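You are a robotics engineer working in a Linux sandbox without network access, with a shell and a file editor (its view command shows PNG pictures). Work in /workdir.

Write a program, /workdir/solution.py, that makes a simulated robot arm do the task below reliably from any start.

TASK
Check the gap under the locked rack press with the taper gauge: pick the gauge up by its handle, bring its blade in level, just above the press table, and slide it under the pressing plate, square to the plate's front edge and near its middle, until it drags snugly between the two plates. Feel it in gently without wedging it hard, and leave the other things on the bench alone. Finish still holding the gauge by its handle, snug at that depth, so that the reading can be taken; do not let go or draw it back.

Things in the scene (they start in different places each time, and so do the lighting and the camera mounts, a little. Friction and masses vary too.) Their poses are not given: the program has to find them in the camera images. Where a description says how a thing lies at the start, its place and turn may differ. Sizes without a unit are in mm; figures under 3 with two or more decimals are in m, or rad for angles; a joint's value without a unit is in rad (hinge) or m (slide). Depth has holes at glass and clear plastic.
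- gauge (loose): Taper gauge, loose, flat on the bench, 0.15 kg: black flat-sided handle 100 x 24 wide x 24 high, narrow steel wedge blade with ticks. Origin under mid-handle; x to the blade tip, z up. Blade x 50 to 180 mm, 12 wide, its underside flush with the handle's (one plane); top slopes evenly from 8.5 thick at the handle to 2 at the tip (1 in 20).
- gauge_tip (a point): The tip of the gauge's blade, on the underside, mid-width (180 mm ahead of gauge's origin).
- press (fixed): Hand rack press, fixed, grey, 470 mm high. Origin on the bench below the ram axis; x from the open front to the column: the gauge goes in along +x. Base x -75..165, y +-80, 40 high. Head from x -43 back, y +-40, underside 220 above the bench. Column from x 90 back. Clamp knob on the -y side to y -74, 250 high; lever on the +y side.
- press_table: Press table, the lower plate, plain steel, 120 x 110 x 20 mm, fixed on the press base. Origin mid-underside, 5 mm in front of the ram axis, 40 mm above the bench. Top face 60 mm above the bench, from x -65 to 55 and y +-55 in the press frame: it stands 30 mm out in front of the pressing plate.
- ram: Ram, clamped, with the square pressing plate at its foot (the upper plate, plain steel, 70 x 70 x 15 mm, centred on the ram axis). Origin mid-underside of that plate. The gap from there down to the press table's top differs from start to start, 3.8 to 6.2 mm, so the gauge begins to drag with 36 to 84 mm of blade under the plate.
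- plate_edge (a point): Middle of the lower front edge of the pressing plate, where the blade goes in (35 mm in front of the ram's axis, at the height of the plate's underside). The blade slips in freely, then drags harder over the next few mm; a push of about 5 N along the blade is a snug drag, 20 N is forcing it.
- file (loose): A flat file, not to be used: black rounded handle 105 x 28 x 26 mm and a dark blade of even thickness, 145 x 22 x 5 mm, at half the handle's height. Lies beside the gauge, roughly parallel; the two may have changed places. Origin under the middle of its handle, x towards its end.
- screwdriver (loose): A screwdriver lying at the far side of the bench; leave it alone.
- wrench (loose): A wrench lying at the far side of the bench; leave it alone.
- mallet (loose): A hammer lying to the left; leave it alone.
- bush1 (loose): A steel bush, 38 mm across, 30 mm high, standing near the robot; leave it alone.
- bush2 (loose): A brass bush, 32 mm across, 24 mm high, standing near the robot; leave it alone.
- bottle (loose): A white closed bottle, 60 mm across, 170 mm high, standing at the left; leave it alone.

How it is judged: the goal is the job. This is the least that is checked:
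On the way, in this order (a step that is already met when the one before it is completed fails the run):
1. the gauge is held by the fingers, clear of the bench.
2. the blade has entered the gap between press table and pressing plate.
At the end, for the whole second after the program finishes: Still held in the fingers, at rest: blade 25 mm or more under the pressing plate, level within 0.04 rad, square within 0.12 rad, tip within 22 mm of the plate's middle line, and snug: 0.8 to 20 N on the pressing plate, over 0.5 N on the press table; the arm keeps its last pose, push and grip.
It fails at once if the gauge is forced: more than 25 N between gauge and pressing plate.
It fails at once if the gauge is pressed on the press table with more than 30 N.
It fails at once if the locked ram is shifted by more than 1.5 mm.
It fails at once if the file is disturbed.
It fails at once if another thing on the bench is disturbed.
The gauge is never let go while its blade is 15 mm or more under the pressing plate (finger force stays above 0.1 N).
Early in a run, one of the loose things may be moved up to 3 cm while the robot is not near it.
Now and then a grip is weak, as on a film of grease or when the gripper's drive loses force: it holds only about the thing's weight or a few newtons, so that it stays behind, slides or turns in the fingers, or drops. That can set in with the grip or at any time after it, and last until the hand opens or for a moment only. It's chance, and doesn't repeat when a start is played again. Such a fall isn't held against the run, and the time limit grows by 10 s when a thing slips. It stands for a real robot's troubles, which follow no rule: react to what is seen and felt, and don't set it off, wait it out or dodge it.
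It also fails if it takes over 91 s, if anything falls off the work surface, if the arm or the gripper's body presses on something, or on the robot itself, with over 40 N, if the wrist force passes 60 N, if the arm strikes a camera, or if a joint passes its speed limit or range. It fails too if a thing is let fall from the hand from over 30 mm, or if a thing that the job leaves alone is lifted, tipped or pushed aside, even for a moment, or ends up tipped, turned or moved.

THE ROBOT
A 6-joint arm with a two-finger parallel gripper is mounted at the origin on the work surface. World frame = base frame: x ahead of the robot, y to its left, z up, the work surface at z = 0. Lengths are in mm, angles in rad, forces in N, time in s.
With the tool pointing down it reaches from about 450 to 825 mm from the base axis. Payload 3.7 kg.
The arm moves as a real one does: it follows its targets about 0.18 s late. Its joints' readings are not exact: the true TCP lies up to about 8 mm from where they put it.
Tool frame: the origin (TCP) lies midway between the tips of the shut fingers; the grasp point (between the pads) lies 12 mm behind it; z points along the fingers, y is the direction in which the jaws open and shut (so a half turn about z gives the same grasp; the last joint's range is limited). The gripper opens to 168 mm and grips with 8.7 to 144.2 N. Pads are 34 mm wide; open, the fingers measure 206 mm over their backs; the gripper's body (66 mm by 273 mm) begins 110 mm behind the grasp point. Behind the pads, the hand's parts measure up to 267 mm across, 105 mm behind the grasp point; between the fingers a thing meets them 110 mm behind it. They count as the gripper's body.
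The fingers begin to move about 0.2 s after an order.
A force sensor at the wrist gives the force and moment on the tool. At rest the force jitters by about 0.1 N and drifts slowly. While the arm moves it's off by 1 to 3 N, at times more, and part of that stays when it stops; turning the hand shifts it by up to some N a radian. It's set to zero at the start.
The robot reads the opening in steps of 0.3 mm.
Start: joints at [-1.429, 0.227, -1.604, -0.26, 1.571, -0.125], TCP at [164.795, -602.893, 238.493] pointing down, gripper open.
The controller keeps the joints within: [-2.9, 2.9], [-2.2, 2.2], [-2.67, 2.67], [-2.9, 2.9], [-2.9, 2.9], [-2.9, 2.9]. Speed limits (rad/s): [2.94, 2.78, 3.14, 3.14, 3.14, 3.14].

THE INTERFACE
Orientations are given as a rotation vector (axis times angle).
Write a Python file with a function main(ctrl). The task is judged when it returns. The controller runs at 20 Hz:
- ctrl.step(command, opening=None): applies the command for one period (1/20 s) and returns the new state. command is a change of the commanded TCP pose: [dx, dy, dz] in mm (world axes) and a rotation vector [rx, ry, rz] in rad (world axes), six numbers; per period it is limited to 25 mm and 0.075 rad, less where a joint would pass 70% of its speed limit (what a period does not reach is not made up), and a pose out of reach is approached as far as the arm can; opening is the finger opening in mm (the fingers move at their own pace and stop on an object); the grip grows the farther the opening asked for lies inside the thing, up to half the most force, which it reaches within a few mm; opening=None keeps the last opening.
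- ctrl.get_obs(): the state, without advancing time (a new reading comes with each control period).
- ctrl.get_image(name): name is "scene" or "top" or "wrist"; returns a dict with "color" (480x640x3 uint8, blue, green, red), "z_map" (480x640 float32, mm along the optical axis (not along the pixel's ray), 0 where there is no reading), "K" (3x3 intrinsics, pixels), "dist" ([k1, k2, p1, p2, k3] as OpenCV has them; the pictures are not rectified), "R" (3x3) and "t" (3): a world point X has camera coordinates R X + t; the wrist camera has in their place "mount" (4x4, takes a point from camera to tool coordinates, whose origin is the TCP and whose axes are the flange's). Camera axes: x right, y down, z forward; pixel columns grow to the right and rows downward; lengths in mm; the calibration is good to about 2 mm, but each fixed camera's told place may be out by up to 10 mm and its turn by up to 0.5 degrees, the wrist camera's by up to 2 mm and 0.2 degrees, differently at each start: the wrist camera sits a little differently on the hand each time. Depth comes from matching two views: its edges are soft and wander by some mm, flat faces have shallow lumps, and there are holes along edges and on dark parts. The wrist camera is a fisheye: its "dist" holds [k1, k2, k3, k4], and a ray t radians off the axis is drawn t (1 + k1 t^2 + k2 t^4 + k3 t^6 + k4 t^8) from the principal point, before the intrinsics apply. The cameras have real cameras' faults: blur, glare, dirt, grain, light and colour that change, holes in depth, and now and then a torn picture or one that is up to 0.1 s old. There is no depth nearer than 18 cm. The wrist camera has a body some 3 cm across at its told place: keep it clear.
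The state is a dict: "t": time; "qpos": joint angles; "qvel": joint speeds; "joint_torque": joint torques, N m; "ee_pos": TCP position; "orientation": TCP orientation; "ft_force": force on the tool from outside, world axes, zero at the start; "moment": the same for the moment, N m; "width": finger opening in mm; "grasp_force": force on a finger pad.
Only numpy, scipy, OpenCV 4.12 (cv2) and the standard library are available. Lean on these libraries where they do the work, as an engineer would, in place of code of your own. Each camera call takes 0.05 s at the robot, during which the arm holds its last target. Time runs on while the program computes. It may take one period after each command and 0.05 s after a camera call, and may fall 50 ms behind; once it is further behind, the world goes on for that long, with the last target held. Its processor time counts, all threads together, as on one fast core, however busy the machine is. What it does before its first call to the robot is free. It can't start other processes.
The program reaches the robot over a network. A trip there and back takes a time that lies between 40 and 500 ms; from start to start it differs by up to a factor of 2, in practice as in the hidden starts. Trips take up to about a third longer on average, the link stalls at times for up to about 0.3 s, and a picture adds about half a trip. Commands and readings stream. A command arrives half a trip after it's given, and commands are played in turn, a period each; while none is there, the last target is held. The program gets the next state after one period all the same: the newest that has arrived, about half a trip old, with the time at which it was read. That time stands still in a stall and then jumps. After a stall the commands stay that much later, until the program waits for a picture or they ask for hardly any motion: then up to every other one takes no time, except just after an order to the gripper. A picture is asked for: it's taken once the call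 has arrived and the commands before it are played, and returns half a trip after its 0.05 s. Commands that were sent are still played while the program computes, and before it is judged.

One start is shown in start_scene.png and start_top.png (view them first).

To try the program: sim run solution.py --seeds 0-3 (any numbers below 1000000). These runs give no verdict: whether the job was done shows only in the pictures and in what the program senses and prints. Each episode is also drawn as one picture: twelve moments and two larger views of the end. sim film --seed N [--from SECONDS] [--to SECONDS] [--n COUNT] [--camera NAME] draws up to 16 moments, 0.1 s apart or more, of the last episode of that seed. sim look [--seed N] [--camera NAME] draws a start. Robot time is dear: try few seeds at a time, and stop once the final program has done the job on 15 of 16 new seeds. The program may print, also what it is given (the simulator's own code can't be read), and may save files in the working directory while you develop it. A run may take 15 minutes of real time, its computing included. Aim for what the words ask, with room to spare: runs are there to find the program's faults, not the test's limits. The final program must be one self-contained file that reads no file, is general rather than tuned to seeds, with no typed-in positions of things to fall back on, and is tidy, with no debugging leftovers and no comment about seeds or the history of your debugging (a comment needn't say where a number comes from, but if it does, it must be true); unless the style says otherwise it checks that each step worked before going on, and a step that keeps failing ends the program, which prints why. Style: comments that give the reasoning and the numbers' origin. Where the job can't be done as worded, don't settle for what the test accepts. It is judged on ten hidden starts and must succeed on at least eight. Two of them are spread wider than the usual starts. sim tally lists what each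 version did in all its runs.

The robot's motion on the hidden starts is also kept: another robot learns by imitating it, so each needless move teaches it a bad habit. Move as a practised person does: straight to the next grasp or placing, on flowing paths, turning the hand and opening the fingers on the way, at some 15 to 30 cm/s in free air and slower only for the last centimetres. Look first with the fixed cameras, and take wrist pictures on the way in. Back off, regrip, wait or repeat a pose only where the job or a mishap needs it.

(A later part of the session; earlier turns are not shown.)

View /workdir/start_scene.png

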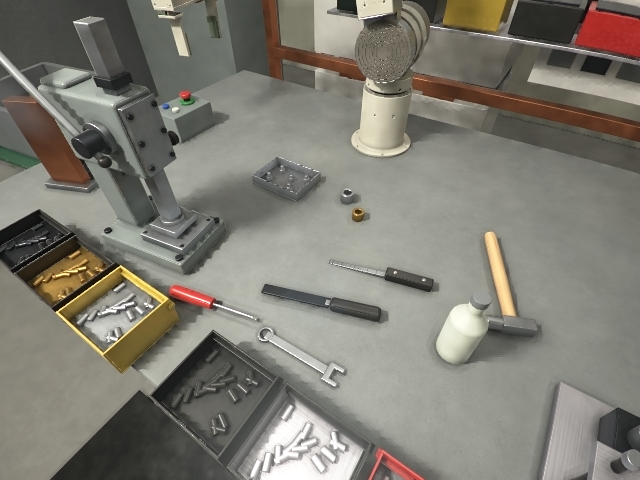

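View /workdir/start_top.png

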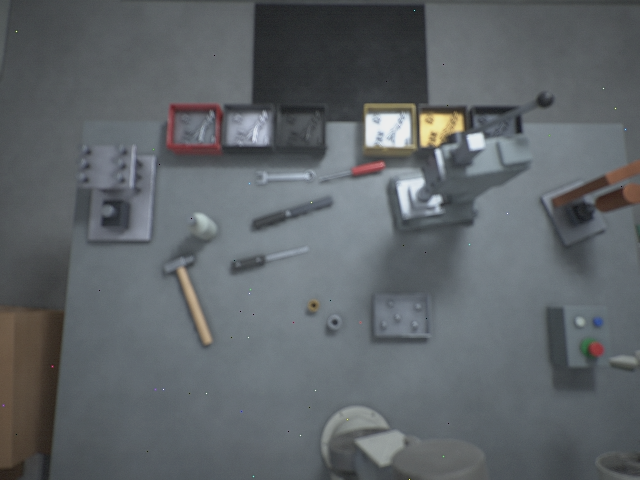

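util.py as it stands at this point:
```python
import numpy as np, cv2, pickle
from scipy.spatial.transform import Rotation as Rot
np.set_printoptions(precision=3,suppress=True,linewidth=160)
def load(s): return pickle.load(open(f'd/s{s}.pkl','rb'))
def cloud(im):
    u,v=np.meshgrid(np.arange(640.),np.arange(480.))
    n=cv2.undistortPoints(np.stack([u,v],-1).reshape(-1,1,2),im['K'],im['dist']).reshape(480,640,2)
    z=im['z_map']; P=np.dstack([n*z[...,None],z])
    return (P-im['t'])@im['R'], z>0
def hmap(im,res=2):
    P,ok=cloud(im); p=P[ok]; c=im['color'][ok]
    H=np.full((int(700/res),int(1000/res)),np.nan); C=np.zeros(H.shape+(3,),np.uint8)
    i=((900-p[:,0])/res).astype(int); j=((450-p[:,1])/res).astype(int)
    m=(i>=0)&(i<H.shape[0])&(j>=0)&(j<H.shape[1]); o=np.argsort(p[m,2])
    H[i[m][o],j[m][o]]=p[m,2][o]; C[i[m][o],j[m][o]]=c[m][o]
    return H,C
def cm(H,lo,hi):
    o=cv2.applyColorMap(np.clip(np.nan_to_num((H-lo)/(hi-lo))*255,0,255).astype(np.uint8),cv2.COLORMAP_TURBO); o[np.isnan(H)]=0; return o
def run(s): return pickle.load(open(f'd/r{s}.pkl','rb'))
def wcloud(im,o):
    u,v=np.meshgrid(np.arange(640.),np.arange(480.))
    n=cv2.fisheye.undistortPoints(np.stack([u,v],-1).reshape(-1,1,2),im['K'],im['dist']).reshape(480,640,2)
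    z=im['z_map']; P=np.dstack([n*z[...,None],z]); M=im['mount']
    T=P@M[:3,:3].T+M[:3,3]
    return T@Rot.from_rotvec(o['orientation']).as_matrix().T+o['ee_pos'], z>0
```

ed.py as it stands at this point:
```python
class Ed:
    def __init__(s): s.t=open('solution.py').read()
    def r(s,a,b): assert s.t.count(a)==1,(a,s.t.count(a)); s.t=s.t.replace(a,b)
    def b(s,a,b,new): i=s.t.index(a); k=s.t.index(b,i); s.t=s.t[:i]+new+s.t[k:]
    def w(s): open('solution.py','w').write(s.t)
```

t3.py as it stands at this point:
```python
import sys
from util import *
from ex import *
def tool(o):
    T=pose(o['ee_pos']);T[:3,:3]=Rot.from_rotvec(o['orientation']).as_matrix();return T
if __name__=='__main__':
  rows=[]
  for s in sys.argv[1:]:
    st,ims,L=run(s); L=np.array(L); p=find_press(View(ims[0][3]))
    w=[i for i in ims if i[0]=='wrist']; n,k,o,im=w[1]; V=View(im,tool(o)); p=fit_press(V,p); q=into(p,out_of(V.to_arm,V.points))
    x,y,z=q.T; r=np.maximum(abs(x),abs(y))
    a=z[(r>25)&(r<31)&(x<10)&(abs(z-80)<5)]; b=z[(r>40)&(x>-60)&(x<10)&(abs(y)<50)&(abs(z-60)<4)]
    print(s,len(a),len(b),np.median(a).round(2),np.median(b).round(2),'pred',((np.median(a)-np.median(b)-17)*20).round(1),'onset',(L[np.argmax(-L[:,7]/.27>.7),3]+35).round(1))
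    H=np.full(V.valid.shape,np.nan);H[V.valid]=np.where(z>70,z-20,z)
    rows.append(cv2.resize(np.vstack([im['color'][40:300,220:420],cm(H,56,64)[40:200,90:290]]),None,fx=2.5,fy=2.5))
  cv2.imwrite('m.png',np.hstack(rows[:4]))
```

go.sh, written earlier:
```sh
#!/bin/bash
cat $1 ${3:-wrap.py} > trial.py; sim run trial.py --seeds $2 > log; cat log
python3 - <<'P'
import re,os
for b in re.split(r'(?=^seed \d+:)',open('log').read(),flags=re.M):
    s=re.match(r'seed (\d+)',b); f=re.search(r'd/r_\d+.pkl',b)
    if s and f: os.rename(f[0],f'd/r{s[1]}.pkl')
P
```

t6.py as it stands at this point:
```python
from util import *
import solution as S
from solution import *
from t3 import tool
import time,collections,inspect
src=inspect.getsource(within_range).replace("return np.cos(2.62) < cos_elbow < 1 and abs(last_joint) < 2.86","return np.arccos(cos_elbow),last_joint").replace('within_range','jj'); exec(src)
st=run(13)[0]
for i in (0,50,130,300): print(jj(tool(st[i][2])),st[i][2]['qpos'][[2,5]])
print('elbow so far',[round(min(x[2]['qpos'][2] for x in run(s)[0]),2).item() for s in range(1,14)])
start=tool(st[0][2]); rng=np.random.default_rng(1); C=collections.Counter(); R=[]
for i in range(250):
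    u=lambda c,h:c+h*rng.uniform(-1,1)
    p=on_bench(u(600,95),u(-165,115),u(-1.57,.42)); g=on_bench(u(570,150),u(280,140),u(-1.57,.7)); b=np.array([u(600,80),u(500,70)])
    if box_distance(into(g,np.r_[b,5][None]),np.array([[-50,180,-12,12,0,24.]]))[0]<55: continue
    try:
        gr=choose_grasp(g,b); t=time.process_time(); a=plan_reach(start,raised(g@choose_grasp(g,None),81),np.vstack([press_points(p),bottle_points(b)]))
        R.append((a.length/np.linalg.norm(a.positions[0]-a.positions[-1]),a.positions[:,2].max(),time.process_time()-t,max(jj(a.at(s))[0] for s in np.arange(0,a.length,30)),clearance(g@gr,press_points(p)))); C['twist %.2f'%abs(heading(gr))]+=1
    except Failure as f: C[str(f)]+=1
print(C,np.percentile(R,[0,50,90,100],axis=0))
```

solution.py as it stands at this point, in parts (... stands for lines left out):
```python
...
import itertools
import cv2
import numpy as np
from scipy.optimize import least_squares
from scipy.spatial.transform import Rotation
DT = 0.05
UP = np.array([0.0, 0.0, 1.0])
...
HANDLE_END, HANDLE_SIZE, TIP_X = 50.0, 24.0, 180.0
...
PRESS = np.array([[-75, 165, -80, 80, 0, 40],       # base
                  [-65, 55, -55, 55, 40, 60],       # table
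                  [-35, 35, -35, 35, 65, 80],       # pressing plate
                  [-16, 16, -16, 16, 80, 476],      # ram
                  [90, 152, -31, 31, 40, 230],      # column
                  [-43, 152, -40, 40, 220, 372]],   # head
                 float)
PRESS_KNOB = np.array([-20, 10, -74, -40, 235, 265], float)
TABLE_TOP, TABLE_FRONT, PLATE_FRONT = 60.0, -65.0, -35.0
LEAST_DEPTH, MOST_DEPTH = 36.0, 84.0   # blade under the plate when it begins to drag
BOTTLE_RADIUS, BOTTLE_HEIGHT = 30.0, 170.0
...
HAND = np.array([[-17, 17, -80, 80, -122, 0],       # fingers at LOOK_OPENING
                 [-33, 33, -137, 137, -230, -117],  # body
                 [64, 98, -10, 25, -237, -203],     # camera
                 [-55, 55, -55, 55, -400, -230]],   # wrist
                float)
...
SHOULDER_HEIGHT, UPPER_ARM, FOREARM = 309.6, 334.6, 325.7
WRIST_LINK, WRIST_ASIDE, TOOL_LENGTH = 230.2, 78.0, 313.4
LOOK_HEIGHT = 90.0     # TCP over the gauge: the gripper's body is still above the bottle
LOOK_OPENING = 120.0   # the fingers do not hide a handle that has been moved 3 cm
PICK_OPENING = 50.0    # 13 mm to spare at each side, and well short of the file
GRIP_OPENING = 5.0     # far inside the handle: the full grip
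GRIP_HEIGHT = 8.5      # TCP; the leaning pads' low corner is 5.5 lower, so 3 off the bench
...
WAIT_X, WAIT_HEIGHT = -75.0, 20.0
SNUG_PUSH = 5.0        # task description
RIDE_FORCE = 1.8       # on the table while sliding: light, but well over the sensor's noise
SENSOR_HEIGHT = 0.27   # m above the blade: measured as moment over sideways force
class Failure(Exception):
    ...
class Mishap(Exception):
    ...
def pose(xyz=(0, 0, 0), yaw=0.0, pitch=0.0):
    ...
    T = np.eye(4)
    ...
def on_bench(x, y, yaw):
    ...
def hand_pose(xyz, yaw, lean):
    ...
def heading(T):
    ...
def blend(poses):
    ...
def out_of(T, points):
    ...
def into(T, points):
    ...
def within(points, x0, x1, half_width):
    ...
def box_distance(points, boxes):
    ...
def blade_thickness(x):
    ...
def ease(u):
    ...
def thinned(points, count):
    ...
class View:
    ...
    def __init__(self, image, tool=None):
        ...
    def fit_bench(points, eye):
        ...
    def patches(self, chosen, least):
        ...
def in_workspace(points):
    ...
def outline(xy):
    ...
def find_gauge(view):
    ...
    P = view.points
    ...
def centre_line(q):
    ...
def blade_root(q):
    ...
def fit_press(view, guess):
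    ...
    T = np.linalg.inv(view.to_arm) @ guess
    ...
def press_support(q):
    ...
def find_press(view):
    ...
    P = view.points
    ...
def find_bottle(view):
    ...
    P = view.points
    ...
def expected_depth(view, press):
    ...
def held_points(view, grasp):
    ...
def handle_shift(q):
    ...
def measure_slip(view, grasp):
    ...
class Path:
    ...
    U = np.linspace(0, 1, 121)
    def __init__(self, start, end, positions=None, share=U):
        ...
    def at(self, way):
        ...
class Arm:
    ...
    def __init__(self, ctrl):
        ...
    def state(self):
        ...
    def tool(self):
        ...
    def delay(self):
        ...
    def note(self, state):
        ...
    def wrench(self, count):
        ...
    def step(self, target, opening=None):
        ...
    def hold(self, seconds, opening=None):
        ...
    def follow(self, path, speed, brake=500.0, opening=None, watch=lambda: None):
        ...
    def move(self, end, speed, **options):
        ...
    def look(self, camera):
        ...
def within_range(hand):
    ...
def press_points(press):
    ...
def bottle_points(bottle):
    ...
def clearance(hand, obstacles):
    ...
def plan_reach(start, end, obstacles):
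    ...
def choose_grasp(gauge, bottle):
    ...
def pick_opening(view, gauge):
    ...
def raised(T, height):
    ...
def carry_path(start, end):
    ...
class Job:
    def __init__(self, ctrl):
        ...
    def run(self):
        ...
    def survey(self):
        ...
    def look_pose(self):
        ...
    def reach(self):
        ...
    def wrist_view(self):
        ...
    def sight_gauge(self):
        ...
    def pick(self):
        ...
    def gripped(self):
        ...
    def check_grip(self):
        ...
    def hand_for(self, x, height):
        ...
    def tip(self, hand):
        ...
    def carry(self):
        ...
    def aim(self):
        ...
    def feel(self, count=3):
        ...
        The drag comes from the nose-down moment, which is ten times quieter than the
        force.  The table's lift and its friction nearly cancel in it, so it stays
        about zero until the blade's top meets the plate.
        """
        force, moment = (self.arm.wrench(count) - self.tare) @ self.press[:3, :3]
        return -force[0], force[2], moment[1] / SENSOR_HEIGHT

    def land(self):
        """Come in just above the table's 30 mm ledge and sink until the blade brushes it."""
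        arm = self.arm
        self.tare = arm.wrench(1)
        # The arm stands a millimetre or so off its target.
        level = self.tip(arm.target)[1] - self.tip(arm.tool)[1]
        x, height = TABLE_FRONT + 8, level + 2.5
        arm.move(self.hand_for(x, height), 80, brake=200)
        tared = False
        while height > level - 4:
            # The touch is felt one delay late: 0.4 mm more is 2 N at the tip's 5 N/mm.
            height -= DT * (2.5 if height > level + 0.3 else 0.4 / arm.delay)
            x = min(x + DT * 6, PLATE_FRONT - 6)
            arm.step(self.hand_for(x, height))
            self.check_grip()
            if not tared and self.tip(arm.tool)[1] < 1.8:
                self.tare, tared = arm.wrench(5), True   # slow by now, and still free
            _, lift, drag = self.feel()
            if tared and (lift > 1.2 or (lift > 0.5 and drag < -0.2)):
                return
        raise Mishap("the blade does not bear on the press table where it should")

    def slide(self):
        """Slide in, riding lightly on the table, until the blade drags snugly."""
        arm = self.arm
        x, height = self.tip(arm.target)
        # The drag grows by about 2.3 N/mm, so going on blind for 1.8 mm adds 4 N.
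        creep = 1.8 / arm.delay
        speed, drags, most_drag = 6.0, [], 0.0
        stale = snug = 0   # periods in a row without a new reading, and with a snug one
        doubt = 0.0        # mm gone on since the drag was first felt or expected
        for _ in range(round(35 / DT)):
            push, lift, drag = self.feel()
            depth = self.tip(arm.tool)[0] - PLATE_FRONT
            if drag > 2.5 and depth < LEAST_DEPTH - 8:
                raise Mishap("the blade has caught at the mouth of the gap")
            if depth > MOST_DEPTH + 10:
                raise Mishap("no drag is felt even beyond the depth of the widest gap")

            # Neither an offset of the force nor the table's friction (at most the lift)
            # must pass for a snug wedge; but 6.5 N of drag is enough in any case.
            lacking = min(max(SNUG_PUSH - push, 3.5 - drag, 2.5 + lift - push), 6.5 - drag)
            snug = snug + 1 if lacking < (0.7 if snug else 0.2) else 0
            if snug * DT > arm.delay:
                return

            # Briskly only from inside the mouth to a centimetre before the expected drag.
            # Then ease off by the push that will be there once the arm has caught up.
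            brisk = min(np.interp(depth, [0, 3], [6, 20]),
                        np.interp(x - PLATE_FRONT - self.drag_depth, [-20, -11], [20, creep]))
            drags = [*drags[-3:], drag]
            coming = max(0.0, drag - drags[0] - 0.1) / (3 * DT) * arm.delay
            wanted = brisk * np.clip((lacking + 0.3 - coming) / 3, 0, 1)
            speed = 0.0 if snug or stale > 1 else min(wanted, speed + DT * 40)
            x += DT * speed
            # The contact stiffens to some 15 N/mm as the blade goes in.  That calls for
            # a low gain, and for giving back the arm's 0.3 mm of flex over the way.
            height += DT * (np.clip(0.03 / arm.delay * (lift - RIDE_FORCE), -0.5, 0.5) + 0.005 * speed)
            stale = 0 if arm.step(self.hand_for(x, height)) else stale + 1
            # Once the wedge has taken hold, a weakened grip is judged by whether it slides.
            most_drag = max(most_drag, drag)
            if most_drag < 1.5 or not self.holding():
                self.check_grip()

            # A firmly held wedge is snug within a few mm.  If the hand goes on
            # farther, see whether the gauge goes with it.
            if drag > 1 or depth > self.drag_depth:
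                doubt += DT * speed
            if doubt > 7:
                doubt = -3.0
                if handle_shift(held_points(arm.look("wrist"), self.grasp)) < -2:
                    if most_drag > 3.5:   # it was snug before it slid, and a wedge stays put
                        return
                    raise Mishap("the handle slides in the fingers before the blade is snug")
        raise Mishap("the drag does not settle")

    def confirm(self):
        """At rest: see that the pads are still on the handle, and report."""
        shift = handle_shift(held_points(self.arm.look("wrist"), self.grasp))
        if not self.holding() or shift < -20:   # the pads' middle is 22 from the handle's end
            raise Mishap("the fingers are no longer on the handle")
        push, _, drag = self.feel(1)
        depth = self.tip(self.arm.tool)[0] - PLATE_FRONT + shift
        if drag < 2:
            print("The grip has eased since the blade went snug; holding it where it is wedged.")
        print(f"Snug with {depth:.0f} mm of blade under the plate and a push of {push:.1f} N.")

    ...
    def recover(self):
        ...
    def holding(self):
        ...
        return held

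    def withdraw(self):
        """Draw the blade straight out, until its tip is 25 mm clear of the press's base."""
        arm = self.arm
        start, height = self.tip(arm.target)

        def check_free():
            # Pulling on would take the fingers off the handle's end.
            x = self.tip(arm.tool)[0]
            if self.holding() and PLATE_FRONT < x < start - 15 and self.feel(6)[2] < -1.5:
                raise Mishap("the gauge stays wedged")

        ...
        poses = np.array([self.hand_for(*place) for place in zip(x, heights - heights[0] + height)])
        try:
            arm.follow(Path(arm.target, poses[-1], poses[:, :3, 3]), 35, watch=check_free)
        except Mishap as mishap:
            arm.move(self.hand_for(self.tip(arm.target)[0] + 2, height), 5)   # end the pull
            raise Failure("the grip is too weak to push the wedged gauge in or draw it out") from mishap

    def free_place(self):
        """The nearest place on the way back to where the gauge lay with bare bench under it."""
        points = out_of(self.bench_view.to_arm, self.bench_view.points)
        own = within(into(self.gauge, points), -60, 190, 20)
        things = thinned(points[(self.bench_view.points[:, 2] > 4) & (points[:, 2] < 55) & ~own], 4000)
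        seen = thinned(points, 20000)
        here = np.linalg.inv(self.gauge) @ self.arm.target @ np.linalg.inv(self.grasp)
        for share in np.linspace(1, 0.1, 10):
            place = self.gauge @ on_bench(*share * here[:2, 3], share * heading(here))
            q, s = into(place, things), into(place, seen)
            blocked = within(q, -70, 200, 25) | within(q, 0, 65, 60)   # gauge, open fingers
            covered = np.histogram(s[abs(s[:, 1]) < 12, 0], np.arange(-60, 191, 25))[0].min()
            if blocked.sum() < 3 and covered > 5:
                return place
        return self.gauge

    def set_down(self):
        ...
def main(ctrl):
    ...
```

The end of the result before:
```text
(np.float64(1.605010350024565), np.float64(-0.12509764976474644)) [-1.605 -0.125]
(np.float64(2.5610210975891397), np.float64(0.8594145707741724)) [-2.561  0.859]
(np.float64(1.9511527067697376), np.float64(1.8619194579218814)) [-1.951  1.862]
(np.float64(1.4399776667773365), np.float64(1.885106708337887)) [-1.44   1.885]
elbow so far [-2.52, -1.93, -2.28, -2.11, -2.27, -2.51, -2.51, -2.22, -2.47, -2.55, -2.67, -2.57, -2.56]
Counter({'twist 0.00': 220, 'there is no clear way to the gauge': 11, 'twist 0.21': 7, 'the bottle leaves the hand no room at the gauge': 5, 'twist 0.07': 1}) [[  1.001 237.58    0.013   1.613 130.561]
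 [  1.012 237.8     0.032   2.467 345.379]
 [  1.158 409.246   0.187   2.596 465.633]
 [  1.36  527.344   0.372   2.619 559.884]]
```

```bash
cd /workdir; sed -i 's/except Failure as f: C\[str(f)\]+=1/except Failure as f: C[str(f)]+=1; print(str(f)[:12],p[:2,3].round(),round(heading(p),2),g[:2,3].round(),round(heading(g),2),into(g,np.r_[b,0]).round(),jj(g@hand_pose((32,0,90),0,.33))[0].round(2))/' t6.py; OMP_NUM_THREADS=1 python3 t6.py | tail -21; python3 - <<'E'
from util import *
from solution import *
A=[]
for s in range(14):
    V=View(load(s)['scene']); b=find_bottle(V); P=V.points; r=np.linalg.norm(P[:,:2]-b,axis=1); m=(r<45)&(P[:,2]>40)&(P[:,2]<100)
    c=least_squares(lambda c:np.linalg.norm(P[m,:2]-c,axis=1)-30,b,loss='cauchy').x; print((c-b).round(1),end='')
    r=np.linalg.norm(P[:,:2]-c,axis=1); A.append(np.c_[r,P[:,2]][r<45])
A=np.vstack(A); print([(z,round(float(np.median(A[abs(A[:,1]-z)<2,0])))) for z in range(100,172,5)])
E
```

```text
elbow so far [-2.52, -1.93, -2.28, -2.11, -2.27, -2.51, -2.51, -2.22, -2.47, -2.55, -2.67, -2.57, -2.56]
there is no  [602. -61.] -1.87 [705. 227.] -1.68 [-253.  -80.    0.] 1.17
there is no  [ 623. -101.] -1.48 [695. 151.] -1.53 [-292.  -90.    0.] 1.42
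there is no  [533. -91.] -1.42 [656. 194.] -1.15 [-269.    6.    0.] 1.65
the bottle l [ 659. -201.] -1.53 [479. 419.] -1.93 [-49.  69.   0.] 1.45
there is no  [561. -85.] -1.89 [640. 193.] -1.72 [-339. -135.    0.] 1.51
there is no  [ 532. -115.] -1.76 [460. 153.] -2.03 [-356.  -73.    0.] 2.09
the bottle l [569. -79.] -1.64 [445. 400.] -1.4 [-30. 101.   0.] 1.75
there is no  [528. -58.] -1.41 [670. 240.] -0.95 [-277.  175.    0.] 1.58
the bottle l [624. -95.] -1.24 [692. 393.] -2.13 [ -26. -148.    0.] 0.37
there is no  [539. -91.] -1.74 [611. 240.] -1.97 [-160. -136.    0.] 1.45
there is no  [533. -56.] -1.77 [688. 393.] -2.24 [  38. -182.    0.] 0.36
the bottle l [ 597. -268.] -1.29 [643. 412.] -2.26 [-11. -78.   0.] 0.67
there is no  [546. -66.] -1.47 [553. 158.] -1.75 [-328.   47.    0.] 1.87
there is no  [ 544. -142.] -1.51 [667. 163.] -1.75 [-319. -142.    0.] 1.44
there is no  [507. -73.] -1.96 [514. 321.] -1.81 [-179.   61.    0.] 1.65
the bottle l [ 672. -224.] -1.53 [686. 384.] -2.08 [ -32. -152.    0.] 0.54
Counter({'twist 0.00': 220, 'there is no clear way to the gauge': 11, 'twist 0.21': 7, 'the bottle leaves the hand no room at the gauge': 5, 'twist 0.07': 1}) [[  1.001 237.58    0.013   1.613 130.561]
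 [  1.012 237.8     0.032   2.467 345.379]
 [  1.158 409.246   0.187   2.596 465.633]
 [  1.36  527.344   0.369   2.619 559.884]]
[-4.5  1.3][-4.8  0.4][-4.7  0.4][-4.1  1.8][-4.2  0.9][-4.5  1.1][-4.7  0.9][-4.5  2.2][-5.1  1.4][-4.3  0.8][-4.7  0.3][-5.3  1.2][-4.2  1.4][-4.6  0.3][(100, 30), (105, 29), (110, 27), (115, 24), (120, 20), (125, 17), (130, 14), (135, 12), (140, 12), (145, 12), (150, 12), (155, 13), (160, 14), (165, 14), (170, 9)]
```

```bash
cd /workdir; python3 - <<'E'
from ed import Ed
e=Ed()
e.r("BOTTLE_RADIUS, BOTTLE_HEIGHT = 30.0, 170.0\n","""# Bottle: (height, radius).  Stated sizes, with the shoulder as measured in depth.
BOTTLE_HEIGHT = 170.0
BOTTLE_RINGS = ((50, 30), (80, 30), (105, 30), (118, 24), (130, 16), (150, 16), (170, 16))
""")
e.b("def bottle_points","def clearance",'''def bottle_points(bottle):
    if bottle is None:
        return np.empty((0, 3))
    return np.array([(bottle[0] + r * np.cos(a), bottle[1] + r * np.sin(a), z)
                     for a in np.linspace(0, 2 * np.pi, 16, endpoint=False)
                     for z, r in BOTTLE_RINGS])


''')
e.r("""        centre, _, length, width = outline(cap[:, :2])
""","""        _, _, length, width = outline(cap[:, :2])
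""")
e.r("""length < 55:
            return centre
""","""length < 55:
            return cap[cap[:, 2] >= np.median(cap[:, 2]), :2].mean(0)   # its top, not its side
""")
e.b("    u = Path.U[:, None]\n    arcs","    # 40 mm covers",'''    onward = (b - a) * [1, 1, 0]
    u = Path.U[:, None]
    # Parabolas that bulge towards the robot, upwards, and towards the end; a quarter
    # of the way onward brings the hand down steeply behind the press.
    bulges = [bend * inward + rise * UP + late * onward for bend, rise, late in itertools.product(
        range(-90, 91, 30), range(0, 361, 40), (0, 0.15, 0.27))]
    arcs = [Path(start, end, a + u * (b - a) + 4 * u * (1 - u) * bulge) for bulge in bulges]
''')
e.r("        hands = map(arc.at, np.arange(0, arc.length, 30))\n","""        # Try the stretch past the middle first, where most arcs fail.
        hands = map(arc.at, sorted(np.arange(0, arc.length, 30), key=lambda s: abs(s - 0.6 * arc.length)))
""")
e.r("""        self.arm.hold(0.25)   # the arm is 0.18 s late, and a picture may be 0.1 s old
        return self.arm.look("wrist")
""","""        arm = self.arm
        arm.hold(0.25)   # the arm is 0.18 s late, and a picture may be 0.1 s old
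        view = arm.look("wrist")
        # At rest the arm is within 3 mm of its target, unless the controller has cut a
        # command short; that is never made up, so go on from where the arm is.
        if np.linalg.norm((arm.target - arm.tool)[:3, 3]) > 6:
            arm.target = arm.tool
        return view
""")
e.r("obstacles), 12), grasp))","obstacles), 10), grasp))")
e.w()
E
OMP_NUM_THREADS=1 python3 t6.py | tail -12
cat wrap.py - > wrapf.py <<'E'
# fault injection for testing the recovery code
_mode={}
_st=_Rec.step; _init=Job.__init__
def _ji(s,c): _init(s,c); _mode['job']=s
Job.__init__=_ji
def _step(s,cmd,opening=None):
    j=_mode['job']; m=MODE
    if opening is not None: _mode['op']=opening
    if opening is not None and opening>25 and _mode.get('on'): _mode['on']=False
    if 'on' not in _mode and j.grasp is not None:
        if m=='slide' and j.tare is not None and j.tip(j.arm.tool)[0]>0: _mode['on']=True
        if m in('carry','drop') and np.linalg.norm((j.arm.target-j.gauge@j.grasp)[:3,3])>(150 if m=='carry' else 30): _mode['on']=True; _mode['k']=len(s.steps)
    if m=='drop' and _mode.get('on'): opening=30 if len(s.steps)<_mode['k']+6 else 5
    o=_st(s,cmd,opening)
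    if _mode.get('on') and m!='drop': o=dict(o,grasp_force=20.)
    return o
_Rec.step=_step
E
for a in "slide 8" "carry 11" "drop 10"; do set -- $a; (cat wrapf.py; echo "MODE='$1'") > w2.py; ./go.sh solution.py $2 w2.py; done
```

```text
(np.float64(1.605010350024565), np.float64(-0.12509764976474644)) [-1.605 -0.125]
(np.float64(2.5610210975891397), np.float64(0.8594145707741724)) [-2.561  0.859]
(np.float64(1.9511527067697376), np.float64(1.8619194579218814)) [-1.951  1.862]
(np.float64(1.4399776667773365), np.float64(1.885106708337887)) [-1.44   1.885]
elbow so far [-2.52, -1.93, -2.28, -2.11, -2.27, -2.51, -2.51, -2.22, -2.47, -2.55, -2.67, -2.57, -2.56]
the bottle l [ 659. -201.] -1.53 [479. 419.] -1.93 [-49.  69.   0.] 1.45
the bottle l [569. -79.] -1.64 [445. 400.] -1.4 [-30. 101.   0.] 1.75
the bottle l [ 597. -268.] -1.29 [643. 412.] -2.26 [-11. -78.   0.] 0.67
Counter({'twist 0.00': 234, 'the bottle leaves the hand no room at the gauge': 3, 'twist 0.21': 3, 'twist 0.07': 2, 'twist 0.14': 2}) [[  1.001 237.58    0.019   1.657 120.196]
 [  1.014 237.58    0.024   2.457 342.389]
 [  1.158 409.246   0.056   2.584 464.972]
 [  1.359 527.344   0.096   2.619 558.328]]
seed 8: ran (26.16 s, 0.64 s of it while the program computed)
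  peaks (forces smoothed over 0.04 s; joint_speed as a share of its limit): {'wrist_N': 7.19, 'joint_speed': 0.32}
  printed:
      sight_gauge 6.5-7.6 (array([-1.4,  8.6, -5.4]), array([559., 393.]), -1.86, 'delay', 0.85)
      slip (array([0. , 0. , 0.3]), 0.0003)
      land 13.6-16.1 [-50.86   0.16]
      slide 16.1-21.2 exp 79.8 depth 36.3 feel [-0.   0.8 -0.1]
    Mishap: poor grip: 23.6 mm, 20.0 N
      recover 21.2-23.4 
    Stopped: the grip is too weak to push the wedged gauge in or draw it out.
    END t=23.4
    d/r_30915.pkl
seed 8 drawn, picture: /workdir/pics/film_35_8.png
1 run
seed 11: ran (34.32 s, 0.41 s of it while the program computed)
  peaks (forces smoothed over 0.04 s; joint_speed as a share of its limit): {'wrist_N': 9.49, 'joint_speed': 0.32}
  printed:
      sight_gauge 4.8-5.7 (array([-29. ,   0.5,  -5.2]), array([443., 267.]), -1.09, 'delay', 0.55)
    Mishap: poor grip: 23.6 mm, 20.0 N
      slip (array([ 0. ,  0. , -0.7]), 0.0006)
      recover 9.3-14.6 
      sight_gauge 14.6-15.3 (array([-0. ,  0.6,  0.6]), array([562., 165.]), -1.52, 'delay', 0.55)
      slip (array([ 0. ,  0. , -0.2]), -0.0007)
      land 19.6-21.8 [-51.71  -0.25]
      slide 21.8-31.2 exp 42.6 depth 42.3 feel [5.  2.8 3.7]
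    Snug with 42 mm of blade under the plate and a push of 5.0 N.
    END t=31.7
    d/r_40062.pkl
seed 11 drawn, picture: /workdir/pics/film_36_11.png
1 run
seed 10: ran (33.02 s, 0.51 s of it while the program computed)
  peaks (forces smoothed over 0.04 s; joint_speed as a share of its limit): {'wrist_N': 8.3, 'joint_speed': 0.31}
  printed:
      sight_gauge 4.8-5.8 (array([22.,  3., -6.]), array([468., 289.]), -1.64, 'delay', 0.45)
    Mishap: poor grip: 25.5 mm, 0.0 N
      slip None
      recover 9.0-10.9 
      sight_gauge 10.9-12.8 (array([-23.7, -26.3,  -5.3]), array([469., 286.]), -1.64, 'delay', 0.45)
      slip (array([ 0. ,  0. , -0.5]), -0.0007)
      land 18.0-20.4 [-49.37  -0.77]
      slide 20.4-30.0 exp 60.2 depth 61.5 feel [5.1 2.7 4. ]
    Snug with 62 mm of blade under the plate and a push of 4.9 N.
    END t=30.4
    d/r_52039.pkl
seed 10 drawn, picture: /workdir/pics/film_37_10.png
1 run
```

```bash
cd /workdir; python3 -c "
from util import *
L=np.array(run(8)[2]); L[:,7]/=-.27; print(L[-45::2].round(2))
st=run(8)[0]
for x in st[-50:-10:3]: print(x[2]['t'],x[2]['ee_pos'],x[2]['ft_force'])"
```

View /workdir/pics/film_36_11.png

```text
[[ 19.04 -27.42  -1.15 -32.99  -0.04   1.33   2.84  -0.56]
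 [ 19.14 -25.81  -1.14 -32.4   -0.03   1.3    2.78  -0.53]
 [ 19.25 -23.9   -1.12 -31.75  -0.02   1.65   2.66  -0.53]
 [ 19.37 -21.9   -1.11 -31.04  -0.01   1.7    2.95  -0.51]
 [ 19.45 -19.9   -1.09 -30.49  -0.     1.58   3.14  -0.47]
 [ 19.54 -17.9   -1.08 -29.75   0.     1.52   2.93  -0.47]
 [ 19.61 -15.9   -1.07 -29.07   0.01   2.03   2.69  -0.43]
 [ 19.74 -13.91  -1.05 -27.36   0.03   1.87   2.89  -0.44]
 [ 19.88 -11.91  -1.04 -25.07   0.05   1.73   2.89  -0.39]
 [ 19.98  -9.91  -1.03 -23.34   0.06   1.46   2.79  -0.4 ]
 [ 20.06  -7.91  -1.01 -21.7    0.08   1.87   2.65  -0.4 ]
 [ 20.17  -5.91  -1.   -19.54   0.09   1.5    2.6   -0.4 ]
 [ 20.27  -3.91  -0.99 -17.56   0.11   1.31   2.94  -0.39]
 [ 20.38  -1.91  -0.97 -15.25   0.13   0.8    2.99  -0.36]
 [ 20.47   0.09  -0.96 -13.59   0.16   1.39   2.14  -0.34]
 [ 20.58   2.09  -0.95 -11.26   0.2    1.18   2.38  -0.27]
 [ 20.65   4.09  -0.93  -9.92   0.23   1.4    2.24  -0.25]
 [ 20.77   6.09  -0.92  -7.58   0.29   0.99   1.7   -0.19]
 [ 20.88   8.09  -0.91  -5.41   0.35   0.65   1.55  -0.15]
 [ 20.98  10.09  -0.9   -3.4    0.42  -0.04   1.03  -0.09]
 [ 21.06  12.09  -0.9   -1.73   0.47   0.29   0.59  -0.04]
 [ 21.16  14.09  -0.89   0.27   0.44  -0.11   0.85  -0.09]
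 [ 22.47 -26.09   0.11  -0.92   0.3   -1.24   1.53  -2.3 ]]
21.9333 [519.159  50.739  63.976] [-0.269  1.313  1.925]
22.075 [518.516  51.572  63.734] [ 0.896 -2.183  2.323]
22.2333 [517.415  56.634  63.588] [-0.379 -1.916  2.576]
22.3583 [516.732  62.009  63.789] [ 0.596 -1.099  0.997]
22.5 [515.92   67.41   63.968] [ 0.578 -0.269 -0.129]
22.6833 [514.857  73.856  64.132] [-0.163  0.233 -0.912]
22.8167 [514.094  78.465  64.275] [-0.14  -0.359 -1.248]
22.9667 [513.345  83.546  64.556] [-0.095  0.349 -1.141]
23.1 [512.649  88.045  64.769] [-0.125  0.525 -1.05 ]
23.2583 [511.938  92.538  64.896] [ 0.204  0.726 -1.342]
23.4333 [511.628  94.522  64.951] [-0.175  0.593 -1.617]
23.575 [511.632  94.547  64.959] [-0.154  0.42  -1.434]
23.6833 [511.886  94.471  65.074] [-0.2    0.51  -1.449]
23.8583 [512.46   93.646  64.804] [-0.096  0.314 -1.485]
```

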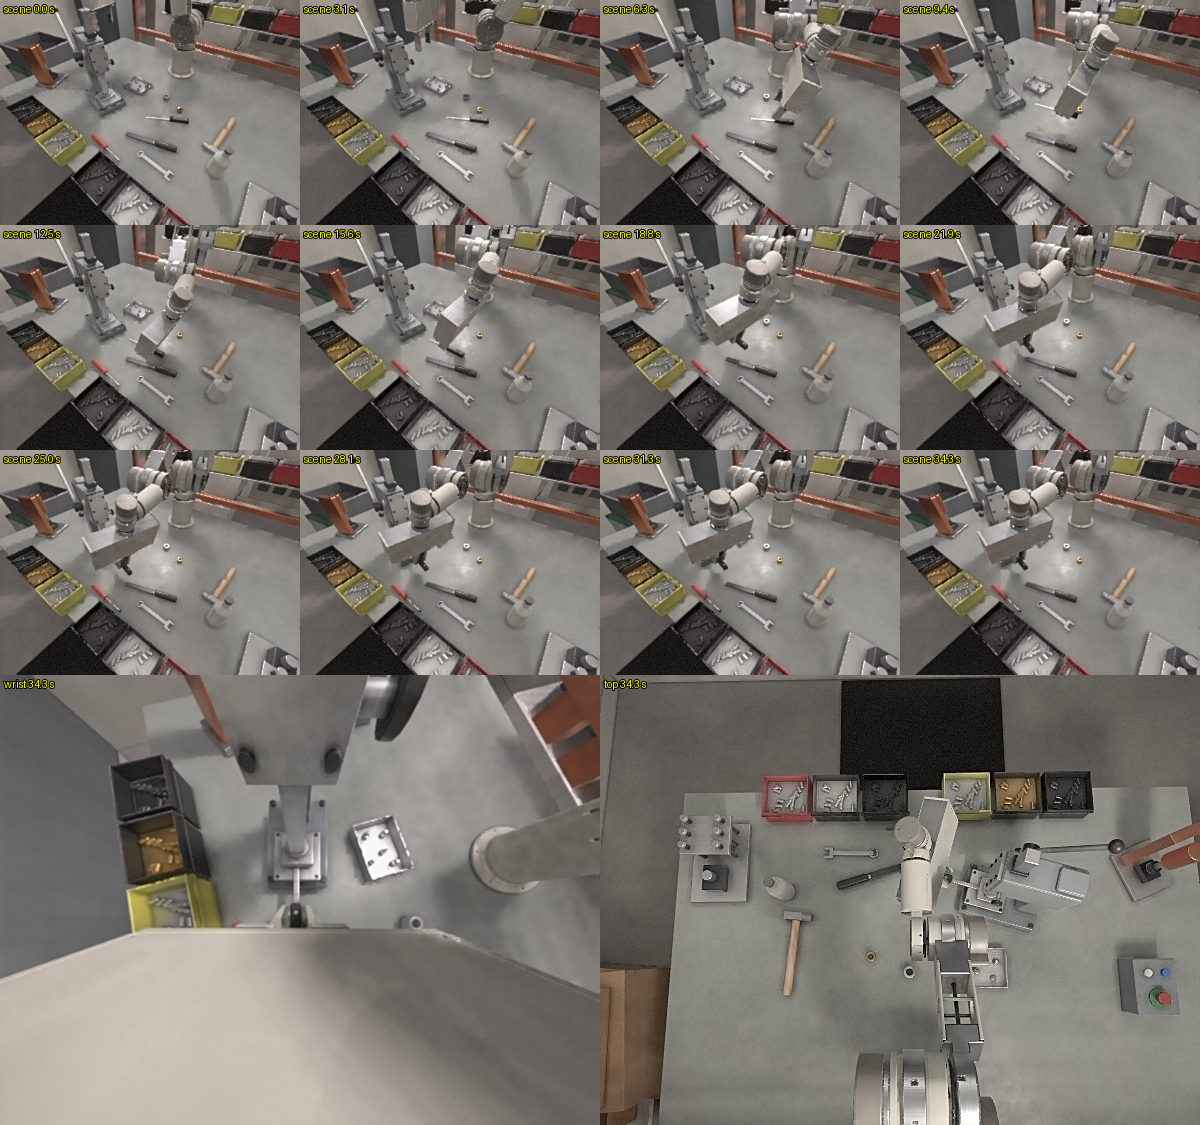

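```bash
cd /workdir; python3 - <<'E'
from ed import Ed
e=Ed()
e.b("        def check_free():","    def free_place",'''        if start - PLATE_FRONT > self.drag_depth - 8:
            # It may be wedged harder than a weak grip can pull, and the fingers would
            # then run off the handle's end.  So see first that it follows a short pull.
            before = self.seen_shift()
            start -= 12
            arm.move(self.hand_for(start, height), 10)
            if self.seen_shift() - before > 8:
                arm.move(self.hand_for(start + 2, height), 5)   # end the pull
                raise Failure("the grip is too weak to push the wedged gauge in or draw it out")
        x = np.linspace(start, PRESS[0, 0] - 25, len(Path.U))
        # Rise at half the taper, so that the blade rubs on neither plate.
        heights = height + np.minimum((start - x) / 40, 1.5)
        poses = np.array([self.hand_for(*place) for place in zip(x, heights)])
        arm.follow(Path(arm.target, poses[-1], poses[:, :3, 3]), 50, watch=self.holding)

''')
e.r('if handle_shift(held_points(arm.look("wrist"), self.grasp)) < -2:','if self.seen_shift() < -2.5:')
e.r('shift = handle_shift(held_points(self.arm.look("wrist"), self.grasp))','shift = self.seen_shift()')
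e.r("    def land(self):",'''    def seen_shift(self):
        """How far the gauge has slid forward in the fingers, by a fresh wrist picture."""
        return handle_shift(held_points(self.arm.look("wrist"), self.grasp))

    def land(self):''')
e.w()
s=open('wrap.py').read()+'''
_ss=Job.seen_shift
def _sh(s):
    r=_ss(s); print('  shift %.1f'%r); return r
Job.seen_shift=_sh
'''
open('wrap.py','w').write(s)
E
cat wrap.py - > w2.py <<'E'
_f2=Job.feel; _done=[]
def _feel2(s,c=3):
    r=_f2(s,c)
    if r[2]>1.5 and not _done: _done.append(1); raise Mishap('injected')
    return r
Job.feel=_feel2
E
./go.sh solution.py 8 w2.py
python3 - <<'E'
from util import *
from solution import *
from t3 import tool
for s in (1,5,6,7,8,13):
    n,k,o,im=run(s)[1][-1]; V=View(im,tool(o))
    print(s,[round(float(handle_shift(held_points(V,hand_pose((32+d,0,9),0,.33)))),1) for d in (-15,-7,-3,0,5,12)])
E
```

```text
seed 8: ran (68.82 s, 0.72 s of it while the program computed)
  peaks (forces smoothed over 0.04 s; joint_speed as a share of its limit): {'wrist_N': 11.18, 'joint_speed': 0.32}
  printed:
      sight_gauge 6.5-7.5 (array([-3.3,  8.6, -5.3]), array([559., 394.]), -1.86, 'delay', 0.85)
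      slip (array([0.1, 0. , 0.4]), 0.0003)
      land 13.5-16.0 [-50.94   0.29]
      slide 16.0-26.3 exp 76.3 depth 72.4 feel [1.7 1.2 1.6]
    Mishap: injected
      shift 0.0
      shift 0.0
      slip (array([ 0.1,  0. , -0.4]), -0.0032)
      recover 26.3-37.5 
      sight_gauge 37.5-38.5 (array([1.3, 1.4, 0.3]), array([493., 194.]), -1.4, 'delay', 0.85)
      slip (array([0., 0., 0.]), 0.0008)
      land 42.8-50.0 [-40.43  -1.74]
      slide 50.0-65.2 exp 79.4 depth 77.9 feel [9.  7.1 6.7]
      shift 0.0
    Snug with 78 mm of blade under the plate and a push of 9.2 N.
    END t=66.0
    d/r_30915.pkl
seed 8 drawn, picture: /workdir/pics/film_38_8.png
1 run
1 [-10.5, -2.5, 0.0, 0.8, 5.8, 12.8]
5 [-10.5, -2.5, 0.0, 0.8, 5.8, 12.8]
6 [-9.6, -1.7, 0.0, 0.7, 5.7, 12.7]
7 [-9.5, -1.8, 0.0, 0.0, 4.6, 11.6]
8 [-12.4, -4.4, -0.4, 0.0, 4.0, 11.0]
13 [-11.4, -4.0, -0.4, 0.0, 4.0, 11.0]
```

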